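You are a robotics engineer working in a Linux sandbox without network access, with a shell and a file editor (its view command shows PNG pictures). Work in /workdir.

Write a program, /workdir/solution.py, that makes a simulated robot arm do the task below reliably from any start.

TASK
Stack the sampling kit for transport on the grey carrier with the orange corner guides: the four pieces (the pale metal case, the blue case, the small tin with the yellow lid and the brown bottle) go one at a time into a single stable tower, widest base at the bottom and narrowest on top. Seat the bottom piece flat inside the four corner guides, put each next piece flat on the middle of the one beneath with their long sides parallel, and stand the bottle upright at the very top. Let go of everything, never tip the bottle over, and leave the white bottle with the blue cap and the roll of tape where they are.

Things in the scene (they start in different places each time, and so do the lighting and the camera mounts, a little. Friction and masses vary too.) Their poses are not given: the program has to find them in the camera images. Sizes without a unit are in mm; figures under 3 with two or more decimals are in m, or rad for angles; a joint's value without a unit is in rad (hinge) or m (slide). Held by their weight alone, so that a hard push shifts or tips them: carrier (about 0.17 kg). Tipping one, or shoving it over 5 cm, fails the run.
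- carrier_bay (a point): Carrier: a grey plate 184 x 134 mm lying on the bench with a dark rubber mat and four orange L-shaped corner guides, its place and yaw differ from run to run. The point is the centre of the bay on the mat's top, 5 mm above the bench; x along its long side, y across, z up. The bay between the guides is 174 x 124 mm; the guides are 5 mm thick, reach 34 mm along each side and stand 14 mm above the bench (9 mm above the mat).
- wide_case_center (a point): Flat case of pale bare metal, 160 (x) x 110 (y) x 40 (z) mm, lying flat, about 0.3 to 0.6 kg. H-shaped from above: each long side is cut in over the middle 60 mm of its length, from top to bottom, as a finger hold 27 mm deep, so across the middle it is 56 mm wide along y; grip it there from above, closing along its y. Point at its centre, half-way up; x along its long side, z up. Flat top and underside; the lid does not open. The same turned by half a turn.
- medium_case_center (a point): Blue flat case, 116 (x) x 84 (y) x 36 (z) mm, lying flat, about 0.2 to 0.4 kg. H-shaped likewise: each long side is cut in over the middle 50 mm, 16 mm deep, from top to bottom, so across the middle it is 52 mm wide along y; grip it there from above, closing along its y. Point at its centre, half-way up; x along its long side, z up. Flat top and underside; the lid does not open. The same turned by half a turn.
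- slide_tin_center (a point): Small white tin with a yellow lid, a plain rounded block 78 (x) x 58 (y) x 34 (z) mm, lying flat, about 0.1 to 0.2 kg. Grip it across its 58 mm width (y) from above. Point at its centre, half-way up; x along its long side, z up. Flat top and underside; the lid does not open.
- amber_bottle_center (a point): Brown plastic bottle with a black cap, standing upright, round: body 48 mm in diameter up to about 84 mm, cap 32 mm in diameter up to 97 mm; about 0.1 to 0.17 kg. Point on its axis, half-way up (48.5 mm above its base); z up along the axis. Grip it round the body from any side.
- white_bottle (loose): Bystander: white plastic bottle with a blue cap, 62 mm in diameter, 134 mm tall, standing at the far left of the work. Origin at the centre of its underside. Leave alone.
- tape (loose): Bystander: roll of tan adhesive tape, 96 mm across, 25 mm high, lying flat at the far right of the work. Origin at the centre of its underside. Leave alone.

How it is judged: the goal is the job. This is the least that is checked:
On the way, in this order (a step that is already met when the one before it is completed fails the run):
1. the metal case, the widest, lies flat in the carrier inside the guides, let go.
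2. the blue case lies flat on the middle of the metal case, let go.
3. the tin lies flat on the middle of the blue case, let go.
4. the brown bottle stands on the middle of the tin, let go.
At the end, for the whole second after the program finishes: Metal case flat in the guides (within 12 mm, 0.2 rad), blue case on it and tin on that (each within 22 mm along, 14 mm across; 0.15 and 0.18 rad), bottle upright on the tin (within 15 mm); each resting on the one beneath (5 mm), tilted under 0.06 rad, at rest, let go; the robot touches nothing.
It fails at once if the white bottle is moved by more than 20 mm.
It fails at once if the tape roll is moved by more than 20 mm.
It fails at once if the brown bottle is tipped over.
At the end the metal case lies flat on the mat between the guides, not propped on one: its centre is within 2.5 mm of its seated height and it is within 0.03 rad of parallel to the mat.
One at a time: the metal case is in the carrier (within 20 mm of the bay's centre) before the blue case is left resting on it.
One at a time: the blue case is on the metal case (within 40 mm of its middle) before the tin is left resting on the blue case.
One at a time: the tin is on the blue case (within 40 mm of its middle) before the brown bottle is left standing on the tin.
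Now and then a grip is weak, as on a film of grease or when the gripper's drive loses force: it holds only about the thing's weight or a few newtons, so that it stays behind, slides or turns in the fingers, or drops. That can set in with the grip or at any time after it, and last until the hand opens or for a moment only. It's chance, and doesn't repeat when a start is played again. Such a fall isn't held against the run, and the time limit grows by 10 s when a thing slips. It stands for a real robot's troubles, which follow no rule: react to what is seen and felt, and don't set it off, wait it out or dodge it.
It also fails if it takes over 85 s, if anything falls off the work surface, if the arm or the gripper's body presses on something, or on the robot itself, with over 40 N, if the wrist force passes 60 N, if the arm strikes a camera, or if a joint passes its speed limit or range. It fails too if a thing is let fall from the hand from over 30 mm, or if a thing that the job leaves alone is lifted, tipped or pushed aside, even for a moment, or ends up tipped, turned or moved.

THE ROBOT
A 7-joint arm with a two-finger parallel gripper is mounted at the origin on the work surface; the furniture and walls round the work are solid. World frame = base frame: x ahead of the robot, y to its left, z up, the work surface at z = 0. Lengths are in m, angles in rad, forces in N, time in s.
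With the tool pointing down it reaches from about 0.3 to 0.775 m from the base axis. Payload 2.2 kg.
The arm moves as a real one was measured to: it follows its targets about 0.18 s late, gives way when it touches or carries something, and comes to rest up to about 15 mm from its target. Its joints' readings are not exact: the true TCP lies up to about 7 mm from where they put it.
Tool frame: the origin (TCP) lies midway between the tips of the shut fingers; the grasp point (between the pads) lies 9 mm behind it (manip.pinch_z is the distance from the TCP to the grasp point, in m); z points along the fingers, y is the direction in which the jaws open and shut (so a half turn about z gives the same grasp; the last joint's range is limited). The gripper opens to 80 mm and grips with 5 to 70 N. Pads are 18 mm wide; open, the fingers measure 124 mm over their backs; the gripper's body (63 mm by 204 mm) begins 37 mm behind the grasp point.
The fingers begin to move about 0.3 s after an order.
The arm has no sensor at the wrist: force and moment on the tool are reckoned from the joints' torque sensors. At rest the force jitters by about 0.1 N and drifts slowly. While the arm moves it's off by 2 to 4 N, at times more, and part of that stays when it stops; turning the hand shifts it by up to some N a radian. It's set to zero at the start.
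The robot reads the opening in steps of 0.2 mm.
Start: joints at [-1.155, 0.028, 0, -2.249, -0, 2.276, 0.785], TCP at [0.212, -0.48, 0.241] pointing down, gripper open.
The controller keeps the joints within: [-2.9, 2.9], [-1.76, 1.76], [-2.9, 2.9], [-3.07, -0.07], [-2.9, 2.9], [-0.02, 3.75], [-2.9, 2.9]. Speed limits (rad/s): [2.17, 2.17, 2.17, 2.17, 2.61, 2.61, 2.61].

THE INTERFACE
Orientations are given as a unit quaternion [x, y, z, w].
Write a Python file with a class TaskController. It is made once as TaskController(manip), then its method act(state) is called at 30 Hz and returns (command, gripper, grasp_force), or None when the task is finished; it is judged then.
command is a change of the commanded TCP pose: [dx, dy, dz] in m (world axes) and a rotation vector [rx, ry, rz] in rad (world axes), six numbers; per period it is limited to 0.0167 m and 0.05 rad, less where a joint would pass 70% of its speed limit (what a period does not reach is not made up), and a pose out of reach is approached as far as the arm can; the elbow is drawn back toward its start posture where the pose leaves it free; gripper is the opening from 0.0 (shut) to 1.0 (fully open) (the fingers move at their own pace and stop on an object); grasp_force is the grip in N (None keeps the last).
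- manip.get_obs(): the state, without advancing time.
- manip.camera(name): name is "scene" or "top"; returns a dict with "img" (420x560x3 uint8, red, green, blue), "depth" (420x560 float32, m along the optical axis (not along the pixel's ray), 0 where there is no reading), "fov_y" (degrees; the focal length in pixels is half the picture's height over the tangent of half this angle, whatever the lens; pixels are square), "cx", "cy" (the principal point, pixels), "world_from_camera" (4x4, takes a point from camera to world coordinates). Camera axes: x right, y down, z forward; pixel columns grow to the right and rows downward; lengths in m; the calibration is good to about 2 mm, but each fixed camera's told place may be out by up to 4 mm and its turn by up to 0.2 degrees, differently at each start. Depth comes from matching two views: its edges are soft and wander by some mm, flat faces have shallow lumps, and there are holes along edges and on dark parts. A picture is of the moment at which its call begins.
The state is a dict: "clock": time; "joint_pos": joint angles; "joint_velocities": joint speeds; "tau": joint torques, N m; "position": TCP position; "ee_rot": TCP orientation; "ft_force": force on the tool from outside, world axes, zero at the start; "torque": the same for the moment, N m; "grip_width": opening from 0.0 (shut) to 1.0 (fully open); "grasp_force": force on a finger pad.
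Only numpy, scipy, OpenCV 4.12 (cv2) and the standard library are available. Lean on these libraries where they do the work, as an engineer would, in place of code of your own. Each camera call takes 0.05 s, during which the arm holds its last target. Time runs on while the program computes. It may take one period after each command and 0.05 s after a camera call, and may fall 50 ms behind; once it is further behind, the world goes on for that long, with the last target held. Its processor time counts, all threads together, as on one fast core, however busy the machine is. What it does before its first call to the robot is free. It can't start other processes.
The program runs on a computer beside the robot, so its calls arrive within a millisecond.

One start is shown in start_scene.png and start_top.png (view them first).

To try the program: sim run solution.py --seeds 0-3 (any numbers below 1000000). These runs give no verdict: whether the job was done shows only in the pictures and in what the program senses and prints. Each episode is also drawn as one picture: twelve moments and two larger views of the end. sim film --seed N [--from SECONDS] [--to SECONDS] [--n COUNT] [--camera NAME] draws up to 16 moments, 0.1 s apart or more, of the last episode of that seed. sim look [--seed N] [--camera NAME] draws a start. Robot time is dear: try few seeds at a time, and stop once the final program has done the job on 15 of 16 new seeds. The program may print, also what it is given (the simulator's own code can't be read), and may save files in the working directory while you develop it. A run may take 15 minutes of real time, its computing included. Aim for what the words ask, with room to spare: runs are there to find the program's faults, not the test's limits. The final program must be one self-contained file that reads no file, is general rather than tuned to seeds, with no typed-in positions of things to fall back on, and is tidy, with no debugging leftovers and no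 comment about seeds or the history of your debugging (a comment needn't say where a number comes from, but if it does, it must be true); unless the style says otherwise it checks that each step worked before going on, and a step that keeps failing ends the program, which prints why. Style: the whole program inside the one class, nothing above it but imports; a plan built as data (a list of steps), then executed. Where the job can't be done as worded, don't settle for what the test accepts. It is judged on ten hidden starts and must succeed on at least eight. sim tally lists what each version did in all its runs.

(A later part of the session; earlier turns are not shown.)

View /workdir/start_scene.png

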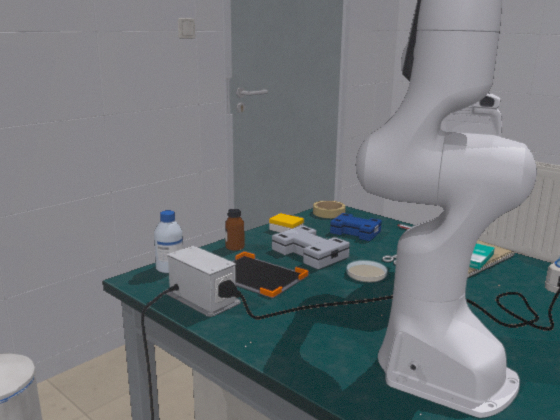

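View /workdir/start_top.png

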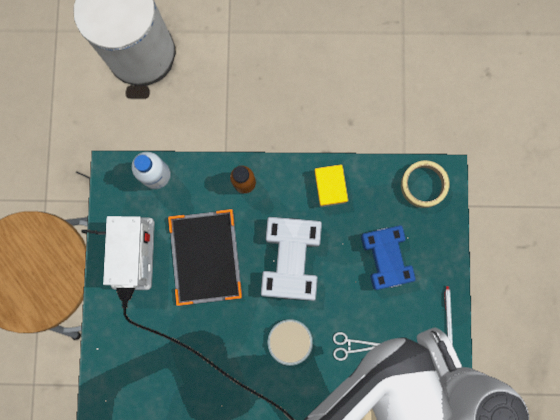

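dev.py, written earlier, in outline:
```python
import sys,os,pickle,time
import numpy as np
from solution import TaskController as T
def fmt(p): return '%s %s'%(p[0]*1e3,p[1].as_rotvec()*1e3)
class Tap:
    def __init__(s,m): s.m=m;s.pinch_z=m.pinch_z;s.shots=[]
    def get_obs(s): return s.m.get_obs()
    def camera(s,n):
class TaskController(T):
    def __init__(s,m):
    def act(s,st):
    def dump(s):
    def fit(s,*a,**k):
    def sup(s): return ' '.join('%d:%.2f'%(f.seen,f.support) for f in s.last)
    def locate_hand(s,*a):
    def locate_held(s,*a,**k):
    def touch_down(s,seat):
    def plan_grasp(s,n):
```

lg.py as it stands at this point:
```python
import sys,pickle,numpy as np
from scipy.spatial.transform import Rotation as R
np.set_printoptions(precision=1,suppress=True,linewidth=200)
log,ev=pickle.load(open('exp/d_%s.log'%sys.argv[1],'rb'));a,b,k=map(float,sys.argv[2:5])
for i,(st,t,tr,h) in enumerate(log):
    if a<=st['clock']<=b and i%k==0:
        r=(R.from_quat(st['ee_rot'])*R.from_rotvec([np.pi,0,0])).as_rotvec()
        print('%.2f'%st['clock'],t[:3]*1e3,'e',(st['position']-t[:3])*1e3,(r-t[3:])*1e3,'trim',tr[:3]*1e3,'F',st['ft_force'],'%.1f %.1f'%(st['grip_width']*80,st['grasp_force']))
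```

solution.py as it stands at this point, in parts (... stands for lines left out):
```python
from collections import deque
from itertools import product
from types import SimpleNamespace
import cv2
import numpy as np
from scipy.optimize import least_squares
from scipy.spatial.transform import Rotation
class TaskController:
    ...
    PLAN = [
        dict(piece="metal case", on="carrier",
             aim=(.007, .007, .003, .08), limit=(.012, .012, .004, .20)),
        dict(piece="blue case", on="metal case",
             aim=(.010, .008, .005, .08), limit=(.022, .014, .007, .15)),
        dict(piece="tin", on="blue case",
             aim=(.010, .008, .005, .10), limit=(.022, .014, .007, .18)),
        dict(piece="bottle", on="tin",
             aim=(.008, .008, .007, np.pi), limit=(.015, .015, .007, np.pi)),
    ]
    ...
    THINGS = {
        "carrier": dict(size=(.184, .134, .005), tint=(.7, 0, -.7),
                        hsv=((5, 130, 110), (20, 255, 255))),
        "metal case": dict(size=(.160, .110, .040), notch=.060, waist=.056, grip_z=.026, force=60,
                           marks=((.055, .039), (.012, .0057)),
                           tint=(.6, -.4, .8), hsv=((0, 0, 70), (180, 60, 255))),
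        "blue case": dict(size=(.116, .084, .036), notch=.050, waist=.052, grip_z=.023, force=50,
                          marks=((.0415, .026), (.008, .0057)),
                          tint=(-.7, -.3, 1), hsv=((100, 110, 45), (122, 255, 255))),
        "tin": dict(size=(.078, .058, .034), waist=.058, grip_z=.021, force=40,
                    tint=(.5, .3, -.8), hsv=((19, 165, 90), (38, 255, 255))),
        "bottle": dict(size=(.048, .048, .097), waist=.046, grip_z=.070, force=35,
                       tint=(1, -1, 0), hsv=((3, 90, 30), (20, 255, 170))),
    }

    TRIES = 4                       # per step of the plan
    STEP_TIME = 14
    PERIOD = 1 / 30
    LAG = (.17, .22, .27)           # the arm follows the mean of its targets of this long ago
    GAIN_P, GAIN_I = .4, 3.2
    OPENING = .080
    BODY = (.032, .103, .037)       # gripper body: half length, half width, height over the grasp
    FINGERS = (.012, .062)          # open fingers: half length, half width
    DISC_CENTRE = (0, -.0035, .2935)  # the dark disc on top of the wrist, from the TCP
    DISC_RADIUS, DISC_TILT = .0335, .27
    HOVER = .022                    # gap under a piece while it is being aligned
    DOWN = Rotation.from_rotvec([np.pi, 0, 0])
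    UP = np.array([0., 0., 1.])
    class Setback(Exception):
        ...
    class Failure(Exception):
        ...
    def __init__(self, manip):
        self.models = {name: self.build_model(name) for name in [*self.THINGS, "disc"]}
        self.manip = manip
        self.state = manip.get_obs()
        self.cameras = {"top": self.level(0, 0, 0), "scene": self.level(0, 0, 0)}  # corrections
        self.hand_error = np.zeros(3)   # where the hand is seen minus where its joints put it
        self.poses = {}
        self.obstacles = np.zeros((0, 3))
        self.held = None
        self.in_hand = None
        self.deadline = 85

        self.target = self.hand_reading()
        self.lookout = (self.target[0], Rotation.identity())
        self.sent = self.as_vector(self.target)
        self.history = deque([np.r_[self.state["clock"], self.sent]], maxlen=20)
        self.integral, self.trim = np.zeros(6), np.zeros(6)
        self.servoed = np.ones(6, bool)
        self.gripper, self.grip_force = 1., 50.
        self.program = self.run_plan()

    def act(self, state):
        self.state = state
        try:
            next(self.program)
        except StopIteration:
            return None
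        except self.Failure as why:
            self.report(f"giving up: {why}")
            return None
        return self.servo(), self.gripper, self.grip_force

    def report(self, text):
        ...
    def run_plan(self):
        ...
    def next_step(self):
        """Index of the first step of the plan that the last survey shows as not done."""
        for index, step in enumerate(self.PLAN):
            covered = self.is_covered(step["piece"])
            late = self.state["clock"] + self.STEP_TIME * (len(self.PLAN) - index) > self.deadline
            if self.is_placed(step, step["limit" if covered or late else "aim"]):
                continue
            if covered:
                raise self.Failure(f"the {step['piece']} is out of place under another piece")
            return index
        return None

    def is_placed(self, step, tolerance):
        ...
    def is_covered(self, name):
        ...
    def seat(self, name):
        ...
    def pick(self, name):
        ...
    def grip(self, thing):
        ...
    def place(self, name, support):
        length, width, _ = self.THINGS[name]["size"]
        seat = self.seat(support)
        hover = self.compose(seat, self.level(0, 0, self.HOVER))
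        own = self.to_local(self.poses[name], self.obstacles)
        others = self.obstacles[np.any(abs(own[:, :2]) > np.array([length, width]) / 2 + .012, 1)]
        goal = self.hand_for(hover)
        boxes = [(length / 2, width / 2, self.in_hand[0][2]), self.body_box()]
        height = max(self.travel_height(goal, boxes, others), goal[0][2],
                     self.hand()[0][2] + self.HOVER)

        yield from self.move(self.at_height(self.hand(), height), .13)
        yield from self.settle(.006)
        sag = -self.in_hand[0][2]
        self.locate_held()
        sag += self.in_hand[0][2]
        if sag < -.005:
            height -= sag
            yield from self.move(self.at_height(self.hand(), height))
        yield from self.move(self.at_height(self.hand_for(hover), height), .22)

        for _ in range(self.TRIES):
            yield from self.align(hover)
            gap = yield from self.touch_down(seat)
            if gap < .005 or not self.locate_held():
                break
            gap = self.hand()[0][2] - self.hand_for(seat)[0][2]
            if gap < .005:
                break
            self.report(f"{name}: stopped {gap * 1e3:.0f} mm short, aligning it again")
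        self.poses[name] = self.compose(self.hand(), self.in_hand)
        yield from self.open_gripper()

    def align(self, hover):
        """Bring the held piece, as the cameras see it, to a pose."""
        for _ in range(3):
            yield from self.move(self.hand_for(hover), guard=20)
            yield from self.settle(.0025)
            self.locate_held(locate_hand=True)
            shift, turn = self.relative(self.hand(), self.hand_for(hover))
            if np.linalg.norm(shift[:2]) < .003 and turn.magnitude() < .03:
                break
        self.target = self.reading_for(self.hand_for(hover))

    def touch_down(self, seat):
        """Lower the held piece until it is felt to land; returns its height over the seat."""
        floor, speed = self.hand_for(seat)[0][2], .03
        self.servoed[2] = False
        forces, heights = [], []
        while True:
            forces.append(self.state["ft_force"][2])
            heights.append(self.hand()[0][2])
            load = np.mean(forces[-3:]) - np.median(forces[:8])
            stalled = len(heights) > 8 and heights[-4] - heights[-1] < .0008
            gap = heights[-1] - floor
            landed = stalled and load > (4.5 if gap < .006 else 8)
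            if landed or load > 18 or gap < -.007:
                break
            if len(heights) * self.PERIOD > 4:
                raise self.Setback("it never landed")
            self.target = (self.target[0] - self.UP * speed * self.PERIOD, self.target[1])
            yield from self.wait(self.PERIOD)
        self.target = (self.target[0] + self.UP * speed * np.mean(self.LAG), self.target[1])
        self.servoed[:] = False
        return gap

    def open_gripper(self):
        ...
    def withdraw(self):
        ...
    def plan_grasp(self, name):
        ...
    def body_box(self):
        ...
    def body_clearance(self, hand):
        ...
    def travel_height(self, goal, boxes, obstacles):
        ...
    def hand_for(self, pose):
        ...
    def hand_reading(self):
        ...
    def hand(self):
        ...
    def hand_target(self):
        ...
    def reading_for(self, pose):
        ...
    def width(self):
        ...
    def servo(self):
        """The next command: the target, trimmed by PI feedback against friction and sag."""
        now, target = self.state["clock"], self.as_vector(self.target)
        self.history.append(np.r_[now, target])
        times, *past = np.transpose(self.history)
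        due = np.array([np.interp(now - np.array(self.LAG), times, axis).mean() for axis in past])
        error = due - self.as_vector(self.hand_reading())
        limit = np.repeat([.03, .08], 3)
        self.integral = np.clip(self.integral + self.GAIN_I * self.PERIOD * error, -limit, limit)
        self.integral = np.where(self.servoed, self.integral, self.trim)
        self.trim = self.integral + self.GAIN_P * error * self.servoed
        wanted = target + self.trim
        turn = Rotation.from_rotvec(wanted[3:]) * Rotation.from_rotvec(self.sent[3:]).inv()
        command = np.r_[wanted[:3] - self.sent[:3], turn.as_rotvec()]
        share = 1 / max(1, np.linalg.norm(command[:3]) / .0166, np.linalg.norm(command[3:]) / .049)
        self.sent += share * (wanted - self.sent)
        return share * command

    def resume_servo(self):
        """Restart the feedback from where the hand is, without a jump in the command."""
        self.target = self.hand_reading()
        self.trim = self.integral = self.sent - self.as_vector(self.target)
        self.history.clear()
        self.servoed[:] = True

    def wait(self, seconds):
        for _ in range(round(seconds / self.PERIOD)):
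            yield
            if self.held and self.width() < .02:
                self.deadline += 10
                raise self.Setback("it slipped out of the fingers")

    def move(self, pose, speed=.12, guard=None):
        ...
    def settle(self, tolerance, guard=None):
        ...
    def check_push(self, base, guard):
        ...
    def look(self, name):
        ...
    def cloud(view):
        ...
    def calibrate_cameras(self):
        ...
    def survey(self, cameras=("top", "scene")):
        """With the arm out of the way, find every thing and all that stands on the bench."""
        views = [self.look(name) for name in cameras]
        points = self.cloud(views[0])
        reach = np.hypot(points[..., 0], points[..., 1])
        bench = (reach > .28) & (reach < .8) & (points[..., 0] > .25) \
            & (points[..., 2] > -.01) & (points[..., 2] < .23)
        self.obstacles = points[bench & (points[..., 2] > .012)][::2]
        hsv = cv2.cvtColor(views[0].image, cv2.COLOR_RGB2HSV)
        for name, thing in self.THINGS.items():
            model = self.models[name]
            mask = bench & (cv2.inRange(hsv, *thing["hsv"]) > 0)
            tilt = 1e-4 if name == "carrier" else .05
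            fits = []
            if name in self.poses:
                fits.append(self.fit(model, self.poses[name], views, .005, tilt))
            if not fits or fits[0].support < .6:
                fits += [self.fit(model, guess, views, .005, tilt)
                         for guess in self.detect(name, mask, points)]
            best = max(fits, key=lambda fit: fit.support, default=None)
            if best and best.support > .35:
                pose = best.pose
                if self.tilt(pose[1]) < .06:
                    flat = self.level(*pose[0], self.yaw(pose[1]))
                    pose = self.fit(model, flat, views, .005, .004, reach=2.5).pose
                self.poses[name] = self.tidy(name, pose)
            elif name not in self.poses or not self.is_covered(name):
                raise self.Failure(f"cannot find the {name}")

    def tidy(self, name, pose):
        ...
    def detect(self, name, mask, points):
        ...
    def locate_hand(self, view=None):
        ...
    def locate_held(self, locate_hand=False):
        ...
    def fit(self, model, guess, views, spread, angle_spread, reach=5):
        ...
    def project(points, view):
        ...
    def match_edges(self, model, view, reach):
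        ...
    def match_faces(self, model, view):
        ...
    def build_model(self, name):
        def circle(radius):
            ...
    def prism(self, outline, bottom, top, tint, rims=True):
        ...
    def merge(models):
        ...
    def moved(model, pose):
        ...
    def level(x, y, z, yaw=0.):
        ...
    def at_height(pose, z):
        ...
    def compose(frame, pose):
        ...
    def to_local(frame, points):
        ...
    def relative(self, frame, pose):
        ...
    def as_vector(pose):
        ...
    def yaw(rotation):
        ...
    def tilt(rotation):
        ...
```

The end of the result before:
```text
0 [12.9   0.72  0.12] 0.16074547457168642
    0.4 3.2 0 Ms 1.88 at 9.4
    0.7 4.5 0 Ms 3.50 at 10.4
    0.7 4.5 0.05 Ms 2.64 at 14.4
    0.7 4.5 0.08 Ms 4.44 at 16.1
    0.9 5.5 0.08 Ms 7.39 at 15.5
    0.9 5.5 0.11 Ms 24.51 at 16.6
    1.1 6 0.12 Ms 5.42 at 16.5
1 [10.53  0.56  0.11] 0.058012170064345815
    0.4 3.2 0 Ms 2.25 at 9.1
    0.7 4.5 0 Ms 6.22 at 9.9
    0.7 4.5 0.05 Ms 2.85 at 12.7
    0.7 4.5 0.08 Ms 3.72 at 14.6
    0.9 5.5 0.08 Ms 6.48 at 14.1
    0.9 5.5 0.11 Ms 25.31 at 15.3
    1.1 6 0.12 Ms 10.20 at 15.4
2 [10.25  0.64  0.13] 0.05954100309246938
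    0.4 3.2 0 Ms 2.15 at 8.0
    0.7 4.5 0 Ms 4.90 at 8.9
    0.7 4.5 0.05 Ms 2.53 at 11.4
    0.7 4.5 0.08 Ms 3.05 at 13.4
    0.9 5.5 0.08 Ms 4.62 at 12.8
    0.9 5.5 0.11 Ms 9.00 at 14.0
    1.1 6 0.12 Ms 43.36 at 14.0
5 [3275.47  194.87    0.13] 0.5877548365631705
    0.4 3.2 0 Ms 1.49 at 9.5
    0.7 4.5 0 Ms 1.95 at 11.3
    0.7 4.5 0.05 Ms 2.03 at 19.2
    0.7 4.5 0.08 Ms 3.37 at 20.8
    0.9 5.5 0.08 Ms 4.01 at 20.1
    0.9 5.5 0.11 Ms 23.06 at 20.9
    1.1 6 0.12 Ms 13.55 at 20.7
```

```bash
cd /workdir; cat > p3.py <<'E'
s=open('solution.py').read()
def rep(a,b):
    global s
    assert s.count(a)==1,(s.count(a),a)
    s=s.replace(a,b)
rep('GAIN_P, GAIN_I = .4, 3.2','GAIN_P, GAIN_I, GAIN_D = .6, 4.2, .045')
rep('''    STEP_TIME = 14
''','''    TIME_LIMIT, SLIP_TIME, STEP_TIME = 85, 10, 14
''')
rep('self.deadline = 85','self.deadline = self.TIME_LIMIT')
rep('self.deadline += 10','self.deadline += self.SLIP_TIME')
rep('''        self.integral, self.trim = np.zeros(6), np.zeros(6)
''','''        self.error, self.integral, self.trim = np.zeros((3, 6))
''')
rep('''        self.trim = self.integral + self.GAIN_P * error * self.servoed
''','''        rate = (error - self.error) / max(now - times[max(len(times) - 2, 0)], self.PERIOD)
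        self.error = error
        self.trim = self.integral + (self.GAIN_P * error + self.GAIN_D * rate) * self.servoed
''')
rep('trimmed by PI feedback','trimmed by PID feedback')
rep('''        self.history.clear()
''','''        self.error = np.zeros(6)
        self.history.clear()
''')
rep('''        self.poses = {}
''','''        self.poses = {}
        self.unseen = set()
''')
rep('''        self.in_hand = None
''','''        self.in_hand = None
        self.weak_periods = 0
''')
rep('''        self.state = state
        try:''','''        self.state = state
        weak = self.held and state["grasp_force"] < self.grip_force / 2
        self.weak_periods = self.weak_periods + 1 if weak else 0
        try:''')
rep('''            covered = self.is_covered(step["piece"])
''','''            covered = self.is_covered(step["piece"])
            if step["piece"] in self.unseen and not covered:
                raise self.Failure(f"cannot find the {step['piece']} the right way up")
''')
rep('''            elif name not in self.poses or not self.is_covered(name):
                raise self.Failure(f"cannot find the {name}")
''','''                self.unseen.discard(name)
            elif name in self.poses:
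                self.unseen.add(name)
            else:
                raise self.Failure(f"cannot find the {name}")
''')
a=s.index('        yield from self.move(self.at_height(self.hand(), height), .13)')
b=s.index('    def align(')
s=s[:a]+'''        start = self.hand()
        for _ in self.lift(height):
            if self.weak_periods >= 4:
                yield from self.move(start, .15, guard=14)
                yield from self.wait(.25)
                raise self.Setback("the grip went weak, so it was put back")
            yield
        yield from self.move(self.at_height(self.hand_for(hover), self.hand_target()[0][2]), .22)

        for _ in range(self.TRIES):
            yield from self.align(hover)
            gap = yield from self.touch_down(seat)
            if gap < .005 or support != "carrier":
                break
            self.locate_held()
            gap = self.hand()[0][2] - self.hand_for(seat)[0][2]
            if gap < .005:
                break
            self.report(f"{name}: caught on a guide, aligning it again")
        self.poses[name] = self.compose(self.hand(), self.in_hand)
        yield from self.open_gripper()

    def lift(self, height):
        """Raise the held piece to travel height, and further if it is seen to hang low."""
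        expected = self.in_hand[0][2]
        yield from self.move(self.at_height(self.hand(), height), .12)
        yield from self.settle(.006)
        self.locate_held()
        sag = expected - self.in_hand[0][2]
        if sag > .005:
            yield from self.move(self.at_height(self.hand_target(), height + sag))

'''+s[b:]
rep('''            if np.linalg.norm(shift[:2]) < .003 and turn.magnitude() < .03:
''','''            if self.weak_periods or np.linalg.norm(shift[:2]) < .003 and turn.magnitude() < .03:
''')
rep('''            if len(heights) * self.PERIOD > 4:
                raise self.Setback("it never landed")
            self.target = (self.target[0] - self.UP * speed * self.PERIOD, self.target[1])
''','''            if len(heights) * self.PERIOD > 7:
                raise self.Setback("it never landed")
            # Joint friction makes the hand wander sideways: slow down until that is corrected.
            wander = np.linalg.norm(self.error[:2]) if gap > .004 and not self.weak_periods else 0
            pace = speed * np.interp(wander, (.0015, .003), (1, .2))
            self.target = (self.target[0] - self.UP * pace * self.PERIOD, self.target[1])
''')
open('solution.py','w').write(s)
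E
python3 p3.py; cat > inj.py <<'E'
import sys
sys.path.insert(0,'/workdir')
import numpy as np
from dev import TaskController as D
class TaskController(D):
    """fault injection: lets go of each box once part-way through the carry"""
    done=None
    def act(s,st):
        r=D.act(s,st)
        if s.done is None:
            s.done=set();s.force_open=0
            s.rng=np.random.default_rng(int(s.poses['tin'][0][0]*1e7));s.frac={k['piece']:s.rng.uniform(.35,.9) for k in s.PLAN}
            s.which=['metal case','blue case','tin'][int(s.rng.integers(3))]
        if r is None: return r
        if s.held==s.which and s.held not in s.done:
            a,b=s.poses[s.held][0][:2],s.poses['carrier'][0][:2]
            if np.linalg.norm(s.hand()[0][:2]-a)>(s.frac[s.held]-.35)*np.linalg.norm(a-b)+.005:
                s.done.add(s.held);s.force_open=13;s.report('INJECT drop '+s.held)
        if s.force_open>0:
            s.force_open-=1
            if s.force_open>9: return r[0],.9,r[2]
        return r
E
sim run inj.py --seeds 20-25 > r2.txt; grep -v -e "hand \[" -e drawn r2.txt | cut -c1-200
```

```text
seed 20: ran (38.8 s, 0.13 s of it while the program computed)
  peaks (forces smoothed over 0.04 s; joint_speed as a share of its limit): {'wrist_N': 7.83, 'joint_speed': 0.57}
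  printed:
    [  0.0 s] survey 106:1.00 106:1.00 331:0.96 333:0.34 332:0.96 217:0.94 217:0.92 85:0.98 41:0.98 42:0.98
    [  0.0 s] grasp metal case [ 433.8 -415.9   17.7] [  0.    0.  291.5] rel [ 0.   0.  17.2] clear 145
    [  6.6 s] held metal case [ -0.3   1.8 -16. ] [-2.  -0.   7.4] | [ 1.2 -0.1  1.2] | 245:0.79
    [  9.7 s] held metal case [ -1.2  -1.6 -15.6] [ 1.4  4.8 12. ] | [-1.8 -1.7 -0.1] | 69:1.00 309:0.92
    [ 10.3 s] held metal case [ -1.1  -1.5 -16.5] [ 3.3  8.2 12.7] | [-2.  -2.   0.2] | 69:1.00 300:0.90
    [ 11.8 s] touch gap 1.2 Fz 0.1
    [ 14.7 s] survey 148:0.97 149:0.97 680:0.95 680:0.94 502:0.92 490:0.93 166:0.96 166:0.95 111:0.94 111:0.93
    [ 14.7 s] grasp blue case [ 429.5 -238.4   13.7] [   0.     0.  -182.7] rel [-0.   0.  14.2] clear 83
    [ 20.6 s] held blue case [ -1.3  -1.3 -12.6] [ 4.4 -1.7 -2.9] | [ 0.3 -0.7  1.5] | 186:0.82
    [ 22.7 s] held blue case [ -1.3  -0.5 -11. ] [  7.5  -1.7 -11. ] | [-1.7 -1.7  0.2] | 69:1.00 195:0.87
    [ 23.3 s] held blue case [ -1.   -0.1 -10.6] [10.7 -2.7  1.9] | [-1.7 -1.8 -0.3] | 69:1.00 204:0.86
    [ 24.4 s] touch gap 1.4 Fz 9.0
    [ 27.2 s] survey 150:0.97 149:0.97 370:0.87 372:0.86 507:0.90 507:0.89 161:0.97 163:0.96 79:0.95 81:0.94
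    [ 27.2 s] grasp tin [ 578.  -328.    12.3] [  0.    0.  125.1] rel [-0.   0.  12.2] clear 48
    [ 33.5 s] held tin [ -0.1   0.6 -11.4] [ 0.5  0.9 -1. ] | [-0.1  0.2  0.1] | 46:0.93
    [ 34.4 s] INJECT drop tin
    [ 34.8 s] WEAK True f=0.0 w=58.7 z=119
    [ 35.4 s] tin: it slipped out of the fingers
    [ 35.4 s] WEAK False f=0.0 w=18.7 z=119
    [ 37.3 s] survey 144:0.98 144:0.97 366:0.85 368:0.84 497:0.90 493:0.89 153:0.01 89:0.96 89:0.96
    [ 37.3 s] giving up: cannot find the tin the right way up
       END metal case [-0.7 -1.1  1.4] [  0.4   0.5 -17.5]
       END blue case [ 2.2  2.3 -0.6] [ 0.9  1.1 -9.7]
       END tin [ 153.3 -280.4  -79.8] [  0.3   0.6 145. ]
       END bottle [ 26.8 172.9 -34.8] [  -0.1   -0.1 -125.1]
    /workdir/exp/d_1709
seed 21: ran (61.68 s, 0.07 s of it while the program computed)
  peaks (forces smoothed over 0.04 s; joint_speed as a share of its limit): {'wrist_N': 23.84, 'joint_speed': 0.57}
  printed:
    [  0.0 s] survey 106:1.00 106:1.00 331:0.95 334:0.36 331:0.94 228:0.91 228:0.93 85:0.98 85:0.98 44:0.84 44:0.86
    [  0.0 s] grasp metal case [438.3 -39.7  17.6] [   0.    0. -234.] rel [ 0.  -6.  17.2] clear 10
    [  6.5 s] held metal case [ -2.3   0.2 -15.2] [  4.5  -2.5 -10. ] | [2.  4.6 0.9] | 306:0.87
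    [  9.9 s] held metal case [ -1.7   1.4 -15. ] [ 4.6 -1.5 -8.7] | [ 3.2  6.7 -1.1] | 69:1.00 258:0.87
    [ 10.5 s] held metal case [ -1.7   1.2 -14.8] [ 3.8 -2.9 -9. ] | [ 3.3  6.6 -1.1] | 68:1.00 245:0.79
    [ 12.6 s] touch gap 0.3 Fz -0.3
    [ 14.9 s] survey 167:0.96 167:0.96 712:0.90 713:0.89 520:0.90 521:0.89 166:0.96 165:0.95 121:0.94 122:0.93
    [ 14.9 s] grasp blue case [ 437.4 -211.3   13.9] [  0.   0. 137.] rel [-0.   0.  14.2] clear 113
    [ 20.9 s] held blue case [  0.    3.1 -12.6] [ 4.3 -3.6 -8. ] | [2.9 5.3 0.7] | 207:0.74
    [ 23.2 s] held blue case [ -2.1   1.8 -10.8] [  5.4  -3.8 -11.2] | [ 3.2  6.8 -0.5] | 69:1.00 93:0.86
    [ 25.1 s] touch gap 2.9 Fz 0.6
    [ 27.3 s] survey 167:0.96 167:0.96 419:0.82 420:0.82 444:0.87 445:0.89 161:0.96 160:0.94 128:0.91 129:0.92
    [ 27.3 s] grasp tin [ 586.2 -288.2   11.6] [   0.     0.  -118.6] rel [-0.   0.  12.2] clear 31
    [ 32.8 s] INJECT drop tin
    [ 33.1 s] WEAK True f=0.0 w=58.7 z=112
    [ 33.7 s] tin: it slipped out of the fingers
    [ 33.7 s] WEAK False f=0.0 w=18.7 z=81
    [ 35.8 s] survey 166:0.96 166:0.96 421:0.83 423:0.83 446:0.88 446:0.90 145:0.14 169:0.96 169:0.95 122:0.90 123:0.89
    [ 35.8 s] grasp tin [ 592.  -249.    12.3] [   0.     0.  -472.7] rel [-0.   0.  12.2] clear 13
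    [ 41.7 s] held tin [ -0.    1.3 -14. ] [1.5 3.  0.5] | [1.8 6.2 0.7] | 67:0.88
    [ 44.1 s] held tin [ -0.    1.3 -14. ] [1.5 3.  0.5] | [3.1 6.6 0.5] | 69:1.00 2:0.00
    [ 45.2 s] touch gap 0.1 Fz 0.4
    [ 47.1 s] survey 162:0.97 162:0.97 413:0.85 413:0.84 311:0.82 311:0.82 109:0.95 109:0.94 128:0.93 131:0.90
    [ 47.1 s] grasp bottle [ 588.8 -116.7   61.5] [ 0.  0. -0.] rel [ 0.   0.  61.2] clear 48
    [ 53.8 s] held bottle [  0.9   1.2 -62. ] [-0.2  0.2 -0. ] | [1.6 5.5 1. ] | 55:0.84
    [ 56.0 s] held bottle [  0.9   1.2 -62. ] [-0.2  0.2 -0. ] | [3.3 6.3 0.5] | 69:0.96 18:1.00
    [ 56.6 s] held bottle [  0.9   1.2 -62. ] [-0.2  0.2 -0. ] | [3.5 6.2 0.1] | 69:0.96 15:0.87
    [ 58.0 s] touch gap 0.2 Fz 2.6
    [ 60.2 s] survey 170:0.96 170:0.96 413:0.83 415:0.82 294:0.83 295:0.81 60:0.92 58:0.90 57:0.67 57:0.67
    [ 60.2 s] the tower is complete
       END metal case [ 0.8  1.4 -0. ] [ 0.4  0.1 10.8]
       END blue case [ 2.3 -0.2  1.3] [-0.1  0.4 10. ]
       END tin [ 1.5 -0.1 -0.6] [ 0.   0.1 -2.3]
       END bottle [-0.3  3.3 -1. ] [ -0.5   0.3 142. ]
    /workdir/exp/d_1708
seed 22: ran (80.2 s, 0.13 s of it while the program computed)
  peaks (forces smoothed over 0.04 s; joint_speed as a share of its limit): {'wrist_N': 8.1, 'joint_speed': 0.64}
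  printed:
    [  0.0 s] survey 106:1.00 106:1.00 330:0.93 323:0.26 330:0.92 216:0.94 216:0.94 84:0.96 84:0.96 42:0.93 42:0.93
    [  0.0 s] grasp metal case [429.9 -47.4  15.9] [  0.    0.  199.1] rel [-0.  -0.  17.2] clear 13
    [  6.6 s] held metal case [ -1.4   1.2 -15. ] [ 8.8 -3.2 -0.7] | [-1.   0.1 -0.3] | 345:0.86
    [  7.4 s] INJECT drop metal case
    [  7.7 s] WEAK True f=0.0 w=56.5 z=77
    [  8.3 s] metal case: it slipped out of the fingers
    [  8.3 s] WEAK False f=0.0 w=19.9 z=75
    [  9.9 s] survey 122:0.47 115:1.00 115:1.00 716:0.02 676:0.91 733:0.23 493:0.87 494:0.87 165:0.95 164:0.95 116:0.92 115:0.95
    [  9.9 s] grasp metal case [ 423.2 -320.3   24.4] [  -8.2  -96.5 -352. ] rel [-0.  -0.  17.2] clear 90
    [ 15.6 s] held metal case [ -1.6   0.7 -15.2] [ 0.7 -4.2 -3.6] | [ 0.4  1.3 -0. ] | 360:0.79
    [ 17.9 s] held metal case [ -0.2   2.6 -16.2] [ 2.6 -6.7  3.4] | [-0.4  2.  -0.2] | 69:0.97 330:0.81
    [ 19.9 s] touch gap 0.3 Fz 2.7
    [ 22.2 s] survey 146:0.98 146:0.98 677:0.91 700:0.90 484:0.86 484:0.85 167:0.94 167:0.94 121:0.91 121:0.91
    [ 22.2 s] grasp blue case [ 430.5 -218.2   12.8] [   0.     0.  -360.8] rel [-0.   0.  14.2] clear 89
    [ 28.2 s] held blue case [ -2.7  -0.2 -12.4] [  1.1  -1.8 -20.4] | [-0.2  0.9 -0.6] | 183:0.62 184:0.64 132:0.51 177:0.59 70:0.38 153:0.36 182:0.61 131:0.52 148:0.45 69:0.38 134:0.34 142:0.37 123:
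    [ 30.7 s] held blue case [ -1.1   1.  -11.8] [ 0.4 -0.8 -9.2] | [-0.3  2.  -0.2] | 69:0.96 124:0.86
    [ 32.7 s] touch gap 2.9 Fz 4.1
    [ 34.9 s] survey 152:0.98 151:0.98 405:0.82 412:0.81 468:0.84 483:0.81 170:0.95 169:0.95 124:0.88 124:0.89
    [ 34.9 s] grasp tin [ 588.4 -144.2   11.8] [  0.    0.  -24.7] rel [-0.   0.  12.2] clear 55
    [ 40.4 s] WEAK True f=12.7 w=57.5 z=11
    [ 41.0 s] tin: the grip went weak, so it was put back
    [ 41.0 s] WEAK False f=4.3 w=57.7 z=16
    [ 43.9 s] survey 156:0.97 156:0.96 419:0.80 423:0.81 438:0.88 441:0.88 167:0.96 166:0.96 121:0.92 121:0.90
    [ 43.9 s] grasp tin [ 589.1 -143.2   11.8] [  0.    0.  -39.8] rel [-0.   0.  12.2] clear 58
    [ 49.5 s] WEAK True f=18.9 w=57.5 z=22
    [ 50.4 s] tin: the grip went weak, so it was put back
    [ 50.4 s] WEAK False f=12.1 w=57.5 z=5
    [ 53.3 s] survey 151:0.98 151:0.98 405:0.82 410:0.80 427:0.86 437:0.85 165:0.94 162:0.94 124:0.90 124:0.90
    [ 53.3 s] grasp tin [ 592.8 -144.7   11.8] [   0.     0.  -112.1] rel [-0.   0.  12.2] clear 55
    [ 60.0 s] held tin [ -0.5   2.  -12.6] [ 2.1  1.7 -0.4] | [-1.7  0.5 -0.2] | 57:0.89
    [ 62.4 s] held tin [ -0.5   2.  -12.6] [ 2.1  1.7 -0.4] | [-0.3  1.9 -0.2] | 69:1.00 2:1.00
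    [ 63.0 s] held tin [ -0.5   2.  -12.6] [ 2.1  1.7 -0.4] | [-0.   1.9 -0.4] | 69:0.94 4:1.00
    [ 64.5 s] touch gap -0.1 Fz 3.9
    [ 66.6 s] survey 146:0.98 146:0.98 385:0.82 384:0.82 334:0.77 340:0.75 98:0.93 98:0.93 123:0.92 122:0.92
    [ 66.6 s] grasp bottle [ 578.  -322.4   59.5] [0. 0. 0.] rel [ 0.   0.  61.2] clear 84
    [ 72.9 s] held bottle [  1.3   2.6 -62.2] [-1.1  0.7  0.1] | [-1.5  1.6 -0.5] | 57:0.74
    [ 75.2 s] held bottle [  1.3   2.6 -62.2] [-1.1  0.7  0.1] | [ 0.1  1.7 -0.7] | 69:0.94 0:0.00
    [ 76.5 s] touch gap -1.0 Fz 6.9
    [ 78.7 s] survey 148:0.98 148:0.98 394:0.81 400:0.80 320:0.81 321:0.81 61:0.92 61:0.93 44:0.89 46:0.78
    [ 78.7 s] the tower is complete
       END metal case [ 0.7 -0.1  0.5] [ 0.7  0.2 -2.4]
       END blue case [2.3 0.7 0.8] [ 0.   0.2 10.3]
       END tin [ 0.9  1.2 -2.2] [ 0.1  0.1 -9. ]
       END bottle [4.3 0.4 0.6] [  -0.    -0.8 -141.4]
    /workdir/exp/d_1710
seed 23: ran (61.61 s, 0.14 s of it while the program computed)
  peaks (forces smoothed over 0.04 s; joint_speed as a share of its limit): {'wrist_N': 29.27, 'joint_speed': 0.55}
  printed:
    [  0.0 s] survey 106:1.00 106:1.00 317:0.97 333:0.31 318:0.96 229:0.93 229:0.92 85:1.00 85:0.99 39:1.00 39:1.00
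    [  0.0 s] grasp metal case [ 435.8 -219.2   16.8] [   0.     0.  -172.4] rel [ 0.   0.  17.2] clear 90
    [  6.2 s] held metal case [ -1.7   1.  -16.2] [ 6.8 -3.4  3.3] | [0.9 1.  0.1] | 288:0.90
    [  6.7 s] INJECT drop metal case
    [  7.0 s] WEAK True f=0.0 w=56.5 z=65
    [  7.5 s] WEAK False f=44.3 w=23.3 z=52
    [  7.6 s] metal case: it slipped out of the fingers
    [  9.9 s] survey 104:0.94 104:0.96 757:0.05 686:0.94 730:0.33 479:0.86 480:0.87 160:0.99 163:0.98 100:0.94 99:0.94
    [  9.9 s] grasp metal case [445.3 -52.3  26.6] [ -87.6   12.4 -164. ] rel [-0.  -6.  17.2] clear 8
    [ 16.4 s] held metal case [ -1.1   1.3 -16.5] [  3.6  -2.2 -14. ] | [-0.2 -0.8  0.3] | 314:0.90
    [ 17.7 s] held metal case [ -2.5   1.6 -17.1] [  6.1  -1.1 -13.2] | [ 0.1 -0.5  1. ] | 69:0.99 274:0.90
    [ 18.9 s] touch gap 2.0 Fz 1.7
    [ 21.9 s] survey 135:0.98 135:0.98 652:0.91 649:0.91 516:0.86 514:0.86 167:0.95 167:0.94 110:0.93 108:0.94
    [ 21.9 s] grasp blue case [ 435.9 -410.6   14. ] [   0.     0.  -117.3] rel [-0.   0.  14.2] clear 162
    [ 27.0 s] held blue case [ -1.5   0.3 -12.2] [-0.6  0.8 -1.1] | [ 0.8  2.6 -0.2] | 88:0.92
    [ 29.9 s] held blue case [ -2.7   1.3 -12.1] [ 1.5 -0.9 -8.5] | [ 0.1 -0.3 -0.3] | 69:0.99 187:0.86
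    [ 30.5 s] held blue case [ -3.    1.2 -13.1] [  3.9  -2.  -12.2] | [-0.  -0.4  0.3] | 69:0.99 189:0.88
    [ 31.7 s] touch gap 1.7 Fz 2.8
    [ 34.5 s] survey 139:0.99 139:0.98 341:0.78 344:0.79 492:0.89 490:0.88 162:0.98 159:0.99 81:0.95 81:0.95
    [ 34.5 s] grasp tin [ 593.2 -309.9   12.6] [0.  0.  3.7] rel [-0.   0.  12.2] clear 46
    [ 41.0 s] held tin [  0.    1.3 -12.5] [ 1.1  1.3 -1.9] | [-0.1  1.1 -1.5] | 48:0.83
    [ 43.5 s] held tin [ -0.2   2.  -12.9] [2.7 1.9 3.2] | [ 0.2 -0.3 -0.3] | 69:1.00 61:0.95
    [ 44.6 s] touch gap 1.7 Fz 4.1
    [ 47.3 s] survey 134:0.98 134:0.98 318:0.84 325:0.83 314:0.82 318:0.81 170:0.98 170:0.98 69:0.99 69:0.99
    [ 47.3 s] grasp bottle [ 591.8 -141.2   59.6] [0. 0. 0.] rel [ 0.   0.  61.2] clear 73
    [ 54.1 s] held bottle [  0.7   2.6 -61.5] [-1.9  1.6 -2. ] | [-0.3  0.3 -1.4] | 62:0.87
    [ 56.0 s] held bottle [ -0.7   3.  -62.5] [-3.6  2.  -2.9] | [ 0.3 -0.5  0.1] | 69:0.99 58:0.86
    [ 57.2 s] touch gap -0.1 Fz 2.7
    [ 60.1 s] survey 135:0.99 135:0.99 319:0.82 328:0.83 299:0.84 302:0.80 101:0.90 100:0.88 120:0.77 120:0.74
    [ 60.1 s] the tower is complete
       END metal case [1.6 0.1 0.7] [ 0.4  0.8 -2.6]
       END blue case [ 3.6 -0.8  0.8] [  0.2   0.8 -12. ]
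       END tin [ 0.8 -2.6 -0.2] [  0.2   0.1 -16.5]
       END bottle [ 5.2 -0.9 -2. ] [  0.4   0.1 185.8]
    /workdir/exp/d_1711
seed 24: ran (61.33 s, 0.07 s of it while the program computed)
  peaks (forces smoothed over 0.04 s; joint_speed as a share of its limit): {'wrist_N': 18.0, 'joint_speed': 0.53}
  printed:
    [  0.0 s] survey 106:1.00 106:1.00 319:0.95 332:0.26 319:0.96 228:0.93 227:0.90 85:1.00 44:1.00 46:0.96
    [  0.0 s] grasp metal case [ 430.  -217.8   16.8] [   0.     0.  -246.4] rel [ 0.  -0.  17.2] clear 70
    [  5.4 s] held metal case [  0.1   6.7 -16.7] [ 2.3 -2.6 -9.4] | [0. 0. 0.] | 312:0.87
    [  5.9 s] INJECT drop metal case
    [  6.3 s] WEAK True f=0.0 w=56.5 z=62
    [  6.8 s] metal case: it slipped out of the fingers
    [  6.8 s] WEAK False f=3.3 w=19.9 z=53
    [  9.1 s] survey 124:0.94 122:0.96 748:0.04 684:0.92 729:0.33 471:0.84 486:0.84 162:0.94 163:0.94 103:0.96 104:0.97
    [  9.1 s] grasp metal case [433.7 -43.1  26.6] [-76.9   7.9 -21.3] rel [-0.  -6.  17.2] clear 14
    [ 15.4 s] held metal case [ -0.2   1.3 -17.6] [ 1.2  0.8 -2.4] | [-3.7  6.3  1.7] | 320:0.84
    [ 16.7 s] held metal case [ -0.1   0.6 -17.2] [ 3.6  2.8 -4.5] | [-4.2  7.2  1.6] | 69:0.97 295:0.78
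    [ 17.9 s] touch gap -0.4 Fz 2.3
    [ 20.9 s] survey 146:0.97 145:0.97 655:0.93 654:0.93 500:0.85 503:0.85 157:0.95 163:0.94 115:0.97 115:0.96
    [ 20.9 s] grasp blue case [ 432.6 -397.4   14. ] [  0.    0.  -65.8] rel [-0.   0.  14.2] clear 117
    [ 26.8 s] held blue case [ -1.6   1.  -11.5] [-1.1  2.5  0. ] | [-0.9  8.6 -0.4] | 126:0.71
    [ 29.7 s] held blue case [ -1.1   3.2 -13.3] [ 61.4 -18.5  11. ] | [-4.   7.   1.1] | 69:0.99 200:0.60 204:0.74 206:0.65 205:0.64 159:0.30 176:0.35 206:0.70 204:0.59 147:0.33 153:0.33 160:0.35 163
    [ 30.3 s] held blue case [ -0.7   3.7 -13.5] [ 60.8 -18.3  11.9] | [-4.4  6.7  1.5] | 69:0.96 203:0.68
    [ 31.4 s] touch gap 4.6 Fz 2.9
    [ 34.2 s] survey 146:0.98 146:0.98 348:0.83 352:0.84 490:0.86 488:0.85 147:0.97 154:0.97 91:0.93 91:0.96
    [ 34.2 s] grasp tin [ 582.3 -314.6   12.6] [   0.     0.  -190.8] rel [-0.   0.  12.2] clear 73
    [ 40.4 s] held tin [ -0.1   1.8 -13.8] [2.1 2.6 0.3] | [-2.7  8.8  0.2] | 56:0.89
    [ 43.1 s] held tin [  1.1   2.1 -12.9] [3.8 3.9 1.4] | [-3.9  6.9  1.1] | 69:1.00 50:0.92
    [ 44.3 s] touch gap 0.6 Fz 4.7
    [ 47.0 s] survey 141:0.98 142:0.97 333:0.85 337:0.85 327:0.76 329:0.76 170:0.98 169:0.99 79:0.96 79:0.95
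    [ 47.0 s] grasp bottle [ 580.3 -117.1   60.5] [ 0.  0. -0.] rel [-0.   0.  61.2] clear 66
    [ 53.8 s] held bottle [  1.1   2.1 -62.1] [-2.2  1.9 -1. ] | [-3.6  7.6  0.4] | 54:0.76
    [ 55.7 s] held bottle [  0.8   2.  -62. ] [-3.2  3.3 -1.6] | [-3.2  6.9  0.7] | 69:0.93 58:0.84
    [ 57.0 s] touch gap -0.7 Fz 4.6
    [ 59.9 s] survey 145:0.97 145:0.97 341:0.83 342:0.83 322:0.76 321:0.75 102:0.92 103:0.86 122:0.75 122:0.71
    [ 59.9 s] the tower is complete
       END metal case [-0.1  2.3 -0. ] [0.4 0.1 7.6]
       END blue case [ 3.3 -3.2  0.3] [  0.1   0.7 -22.6]
       END tin [-0.3 -1.9  0.2] [  0.3   0.1 -15. ]
       END bottle [ 3.5 -0.7 -2.9] [ 0.4  0.2 49. ]
    /workdir/exp/d_1740
seed 25: ran (77.24 s, 0.16 s of it while the program computed)
  peaks (forces smoothed over 0.04 s; joint_speed as a share of its limit): {'wrist_N': 6.59, 'joint_speed': 0.71}
  printed:
    [  0.0 s] survey 106:1.00 106:1.00 332:0.97 334:0.34 320:0.93 229:0.90 227:0.92 84:1.00 84:1.00 42:1.00 42:1.00
    [  0.0 s] grasp metal case [ 422.3 -232.2   15.9] [  0.    0.  174.8] rel [-0.   0.  17.2] clear 101
    [  5.8 s] held metal case [ -1.1   0.9 -15.6] [ 5.7 -4.6 -7. ] | [-2.2  2.2 -0.2] | 337:0.89
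    [  7.3 s] held metal case [  0.5  -0.1 -16.4] [ 5.2 -8.5  4.9] | [-1.5  3.  -0.3] | 69:0.97 316:0.83
    [  8.4 s] held metal case [ -0.2   0.1 -15.9] [  4.2 -10.6   3.9] | [-1.3  3.1 -0.1] | 69:0.97 311:0.83
    [ 10.3 s] touch gap 1.1 Fz 8.2
    [ 12.6 s] survey 156:0.97 156:0.97 701:0.92 710:0.91 495:0.91 493:0.89 164:0.96 167:0.96 121:0.91 122:0.89
    [ 12.6 s] grasp blue case [425.4 -54.1  12.8] [  0.    0.  330.7] rel [-0.  -3.  14.2] clear 14
    [ 18.0 s] WEAK True f=15.8 w=51.6 z=11
    [ 18.6 s] blue case: the grip went weak, so it was put back
    [ 18.6 s] WEAK False f=6.6 w=51.6 z=19
    [ 21.6 s] survey 145:0.97 145:0.97 707:0.90 709:0.89 494:0.91 494:0.89 167:0.96 166:0.96 127:0.92 127:0.91
    [ 21.6 s] grasp blue case [425.1 -52.8  12.6] [  0.    0.  322.4] rel [-0.   0.  14.2] clear 13
    [ 27.1 s] WEAK True f=19.6 w=51.6 z=11
    [ 27.7 s] blue case: the grip went weak, so it was put back
    [ 27.7 s] WEAK False f=16.0 w=51.6 z=20
    [ 30.7 s] survey 147:0.97 147:0.97 707:0.90 711:0.90 495:0.91 494:0.89 163:0.97 164:0.96 124:0.90 124:0.89
    [ 30.7 s] grasp blue case [427.2 -55.5  12.7] [  0.   0. 312.] rel [-0.  -3.  14.2] clear 14
    [ 37.1 s] held blue case [ -1.5   1.8 -11.3] [ 3.4 -4.3 -4.1] | [-2.6  1.2 -0.6] | 206:0.75
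    [ 39.5 s] held blue case [ -0.9   1.  -10.6] [ 3.8 -5.2 -5.3] | [-1.3  2.8 -0.9] | 69:0.99 130:0.85
    [ 40.4 s] held blue case [ -0.8   1.2 -11.1] [  3.4  -6.9 -10.4] | [-1.1  2.8 -1. ] | 68:0.99 122:0.83
    [ 41.5 s] touch gap 2.8 Fz 2.1
    [ 43.7 s] survey 144:0.97 144:0.97 391:0.86 393:0.85 469:0.89 488:0.85 166:0.95 164:0.96 121:0.93 122:0.91
    [ 43.7 s] grasp tin [ 592.8 -146.    11.9] [ 0.   0.  43.7] rel [-0.   0.  12.2] clear 55
    [ 50.2 s] held tin [ -0.1   0.8 -12.4] [ 2.   1.4 -1.8] | [-3.7  2.3 -0.4] | 51:0.82
    [ 51.3 s] INJECT drop tin
    [ 51.6 s] WEAK True f=0.0 w=58.7 z=120
    [ 52.2 s] tin: it slipped out of the fingers
    [ 52.2 s] WEAK False f=0.0 w=18.7 z=114
    [ 53.6 s] survey 126:1.00 126:1.00 360:0.86 360:0.84 455:0.86 467:0.86 169:0.01 167:0.39 125:0.94 124:0.92
    [ 53.6 s] grasp tin [ 388.6 -260.2   32.4] [-192.6   48.2 -369.7] rel [ 0.  -0.  12.2] clear 135
    [ 58.5 s] tin: the fingers closed to 37 mm
    [ 61.0 s] survey 129:1.00 129:1.00 384:0.84 388:0.83 457:0.87 461:0.87 169:0.41 168:0.42 122:0.93 122:0.93
    [ 61.0 s] grasp tin [ 392.  -253.8   32.6] [-108.3   30.1 -386. ] rel [ 0.  -0.  12.2] clear 57
    [ 65.8 s] tin: the fingers closed to 35 mm
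    [ 68.3 s] survey 125:1.00 126:1.00 376:0.86 374:0.87 460:0.87 464:0.86 168:0.44 168:0.42 125:0.91 124:0.91
    [ 68.3 s] grasp tin [ 394.8 -248.4   31.9] [-126.2   32.2 -388.4] rel [-0.  -0.  12.2] clear 104
    [ 73.2 s] tin: the fingers closed to 35 mm
    [ 75.8 s] survey 123:1.00 123:1.00 385:0.85 383:0.85 464:0.89 476:0.87 168:0.42 180:0.34 123:0.91 125:0.90
    [ 75.8 s] giving up: the tin is not in place after 4 tries
       END metal case [0.3 1.3 0.5] [ 0.2  0.5 -3.6]
       END blue case [0.3 0.5 0.3] [ 0.6  0.7 27.1]
       END tin [-33.7 169.6 -59.6] [-145.5   34.4 -369.2]
       END bottle [209.8  -5.2 -56.1] [  0.1  -0.6 395.5]
    /workdir/exp/d_1759
6 run
```

View /workdir/pics/film_26_20.png

```bash
cd /workdir; grep drawn r2.txt; grep "hand \[" r2.txt | awk '{print $NF}' | sort | uniq -c | sort -k2 -t: | head; grep -A6 "seed 24:" r2.txt;  python3 lg.py 1710 49.4 50.6 1
```

```text
The path /workdir/pics/film_26_20.png does not exist. Please provide a valid path.
```

```text
seed 20 drawn, picture: /workdir/pics/film_28_20.png
seed 21 drawn, picture: /workdir/pics/film_28_21.png
seed 22 drawn, picture: /workdir/pics/film_28_22.png
seed 23 drawn, picture: /workdir/pics/film_28_23.png
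seed 24 drawn, picture: /workdir/pics/film_28_24.png
seed 25 drawn, picture: /workdir/pics/film_28_25.png
      1 69:0.47
      1 68:0.88
      3 69:0.88
      1 68:0.91
      4 69:0.91
      4 69:0.93
      1 68:0.94
      1 69:0.94
      4 69:0.96
      4 69:0.97
seed 24: ran (61.33 s, 0.07 s of it while the program computed)
  peaks (forces smoothed over 0.04 s; joint_speed as a share of its limit): {'wrist_N': 18.0, 'joint_speed': 0.53}
  printed:
    [  0.0 s] survey 106:1.00 106:1.00 319:0.95 332:0.26 319:0.96 228:0.93 227:0.90 85:1.00 44:1.00 46:0.96
    [  0.0 s] grasp metal case [ 430.  -217.8   16.8] [   0.     0.  -246.4] rel [ 0.  -0.  17.2] clear 70
    [  1.9 s] hand [0. 0. 0.] 69:0.47
    [  5.4 s] held metal case [  0.1   6.7 -16.7] [ 2.3 -2.6 -9.4] | [0. 0. 0.] | 312:0.87
49.42 [ 592.6 -143.7   52.6] e [  2.7  -0.4 -37. ] [-1.4 -7.  -2.5] trim [ 1.9 -0.5  6.1] F [-0.3 -0.4 -2.2] 57.5 39.9
49.45 [ 592.6 -143.7   58.3] e [  3.5  -0.7 -40. ] [-1.9 -8.5 -2.7] trim [ 0.9 -0.2  7.2] F [-0.3 -0.1 -4. ] 57.5 39.9
49.48 [ 592.6 -143.7   64.1] e [  4.2  -1.  -42.2] [-2.4 -9.1 -3. ] trim [-0.   0.1  8.1] F [ 0.6 -1.  -2. ] 57.5 18.9
49.52 [ 592.6 -143.7   70. ] e [  4.9  -1.3 -43.6] [-2.9 -8.7 -3.3] trim [-1.   0.5  8.5] F [ 0.9 -2.  -2.1] 57.5 13.5
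49.55 [ 592.6 -143.7   75.9] e [  5.6  -1.6 -44.2] [-3.3 -7.9 -3.7] trim [-2.2  1.   8.5] F [ 1.5 -2.6 -2.3] 57.5 12.4
49.58 [ 592.6 -143.7   80.8] e [  6.3  -2.  -43. ] [-3.7 -7.1 -4.3] trim [-3.6  1.5  8.1] F [ 2.8  0.4 -2.2] 57.5 12.2
49.62 [ 592.6 -143.7   78.3] e [  7.1  -2.3 -33.7] [-4.3 -6.5 -4.9] trim [-5.2  2.   7.4] F [ 0.8 -0.1 -3.2] 57.5 12.1
49.65 [ 592.6 -143.7   74.4] e [  7.9  -2.6 -22.5] [-4.8 -6.3 -5.7] trim [-6.8  2.6  6.5] F [ 1.1 -1.3  0. ] 57.5 12.1
49.68 [ 592.6 -143.7   69.3] e [  8.6  -2.9 -10. ] [-5.3 -6.3 -6.4] trim [-8.3  3.   5.6] F [ 0.2 -1.2 -0.1] 57.5 12.1
49.72 [ 592.6 -143.7   63.4] e [ 9.  -3.   2.9] [-5.7 -6.4 -7.2] trim [-9.3  3.3  5.5] F [ 1.7 -1.9 -0.1] 57.5 12.1
49.75 [ 592.6 -143.7   56.9] e [ 9.  -2.9 15.6] [-5.9 -6.8 -7.9] trim [-10.    3.4   6.2] F [ 2.  -1.5  1.6] 57.5 12.1
49.78 [ 592.6 -143.7   49.9] e [ 8.4 -2.6 27. ] [-6.  -7.2 -8.4] trim [-10.1   3.3   4.1] F [ 1.3 -0.8  1.3] 57.5 12.1
49.82 [ 592.6 -143.7   42.9] e [ 7.3 -2.1 36.5] [-5.8 -7.3 -8.7] trim [-9.8  3.   3.2] F [ 2.5 -0.   2. ] 57.5 12.1
49.85 [ 592.6 -143.7   36. ] e [ 5.7 -1.4 43.8] [-5.3 -5.8 -8.7] trim [-8.9  2.6  1.4] F [ 3.3 -1.3  1.8] 57.5 12.1
49.88 [ 592.6 -143.7   29.4] e [ 3.5 -0.7 48.7] [-4.2 -1.5 -8.5] trim [-7.2  2.1 -2.2] F [ 2.2 -1.5  1.9] 57.5 12.1
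49.92 [ 592.6 -143.7   23.5] e [ 0.9  0.2 51.3] [-2.8  3.7 -8.3] trim [-5.3  1.4 -3.9] F [ 2.1 -1.   1.3] 57.5 12.1
49.95 [ 592.6 -143.7   18.5] e [-1.6  1.  51.7] [-1.5  8.  -8. ] trim [-3.9  0.9 -5.3] F [1.  0.5 1.8] 57.5 12.1
49.98 [ 592.6 -143.7   14.6] e [-3.5  1.7 49.7] [-0.2 10.4 -7.9] trim [-2.9  0.4 -6.1] F [ 0.2 -0.6  0.4] 57.5 12.1
50.02 [ 592.6 -143.7   12. ] e [-4.7  2.3 45.3] [ 0.9 10.7 -7.8] trim [-2.5 -0.1 -6.5] F [ 1.6 -1.3  2. ] 57.5 12.1
50.05 [ 592.6 -143.7   11.1] e [-5.4  2.7 38.4] [ 1.9  9.9 -7.5] trim [-1.9 -0.7 -6.1] F [4.6 0.8 2.1] 57.5 12.1
50.08 [ 592.6 -143.7   11.1] e [-6.3  3.2 30.1] [ 2.9  8.8 -7.1] trim [-0.4 -1.3 -5.1] F [ 1.5 -2.2  0.7] 57.5 12.1
50.12 [ 592.6 -143.7   11.1] e [-7.4  3.6 21.6] [ 3.9  8.3 -6.7] trim [ 1.7 -2.  -3.6] F [-0.3 -0.7 -1.6] 57.5 12.1
50.15 [ 592.6 -143.7   11.1] e [-8.7  3.9 13.5] [ 4.9  8.7 -6.3] trim [ 4.  -2.6 -1.7] F [ 0.7 -1.2 -1. ] 57.5 12.1
50.18 [ 592.6 -143.7   11.1] e [-10.    4.    6.2] [ 5.8  9.7 -6. ] trim [ 6.  -3.   0.3] F [ 1.6 -1.1 -1.8] 57.5 12.1
50.22 [ 592.6 -143.7   11.1] e [-10.7   3.9   0.3] [ 6.3 10.4 -5.8] trim [ 7.3 -3.2  2.2] F [ 1.2 -2.6 -2.1] 57.5 12.1
50.25 [ 592.6 -143.7   11.1] e [-10.5   3.6  -3.8] [ 6.4  9.8 -5.5] trim [ 7.5 -3.2  3.3] F [-1.   0.1 -0.8] 57.5 12.1
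50.28 [ 592.6 -143.7   11.1] e [-9.6  3.2 -6.1] [ 6.3  8.4 -5.2] trim [ 7.2 -3.3  3.8] F [-0.8  1.3 -0.7] 57.5 12.1
50.32 [ 592.6 -143.7   11.1] e [-8.1  2.7 -6.9] [ 5.8  6.6 -4.9] trim [ 6.8 -3.2  3.8] F [-0.4  0.7 -0.3] 57.5 12.1
50.35 [ 592.6 -143.7   11.1] e [-6.3  2.  -6.4] [ 4.9  3.7 -4.6] trim [ 6.8 -3.2  3.8] F [-0.7 -0.6 -2.5] 57.5 12.1
50.38 [ 592.6 -143.7   11.1] e [-4.4  1.3 -5.1] [ 3.8  0.  -4.2] trim [ 6.8 -3.2  3.8] F [ 0.5 -0.3 -1.5] 57.5 12.1
50.42 [ 592.6 -143.7   11.1] e [-2.3  0.6 -3.7] [ 2.6 -4.  -3.7] trim [ 6.8 -3.2  3.8] F [ 2.2 -0.3 -1.3] 57.5 12.1
50.45 [ 592.6 -143.7   11.1] e [-0.4 -0.  -2.4] [ 1.5 -7.7 -3.3] trim [ 6.8 -3.2  3.8] F [ 1.1 -0.6 -0.4] 57.5 12.1
50.48 [ 592.6 -143.7   11.1] e [ 1.1 -0.5 -1.3] [  0.6 -10.7  -2.9] trim [ 6.8 -3.2  3.8] F [-0.1 -1.6 -0.3] 57.5 12.1
50.52 [ 592.6 -143.7   11.1] e [ 2.3 -0.8 -0.5] [ -0.1 -13.   -2.6] trim [ 6.8 -3.2  3.8] F [-0.1 -2.3  0.9] 57.5 12.1
50.55 [ 592.6 -143.7   11.1] e [ 3.1 -1.1  0.1] [ -0.7 -14.6  -2.3] trim [ 6.8 -3.2  3.8] F [ 0.8 -2.8 -0.6] 57.5 12.1
50.58 [ 592.6 -143.7   11.1] e [ 3.7 -1.2  0.5] [ -1.1 -15.6  -2. ] trim [ 6.8 -3.2  3.8] F [ 1.4 -1.8  0.1] 57.5 12.1
```

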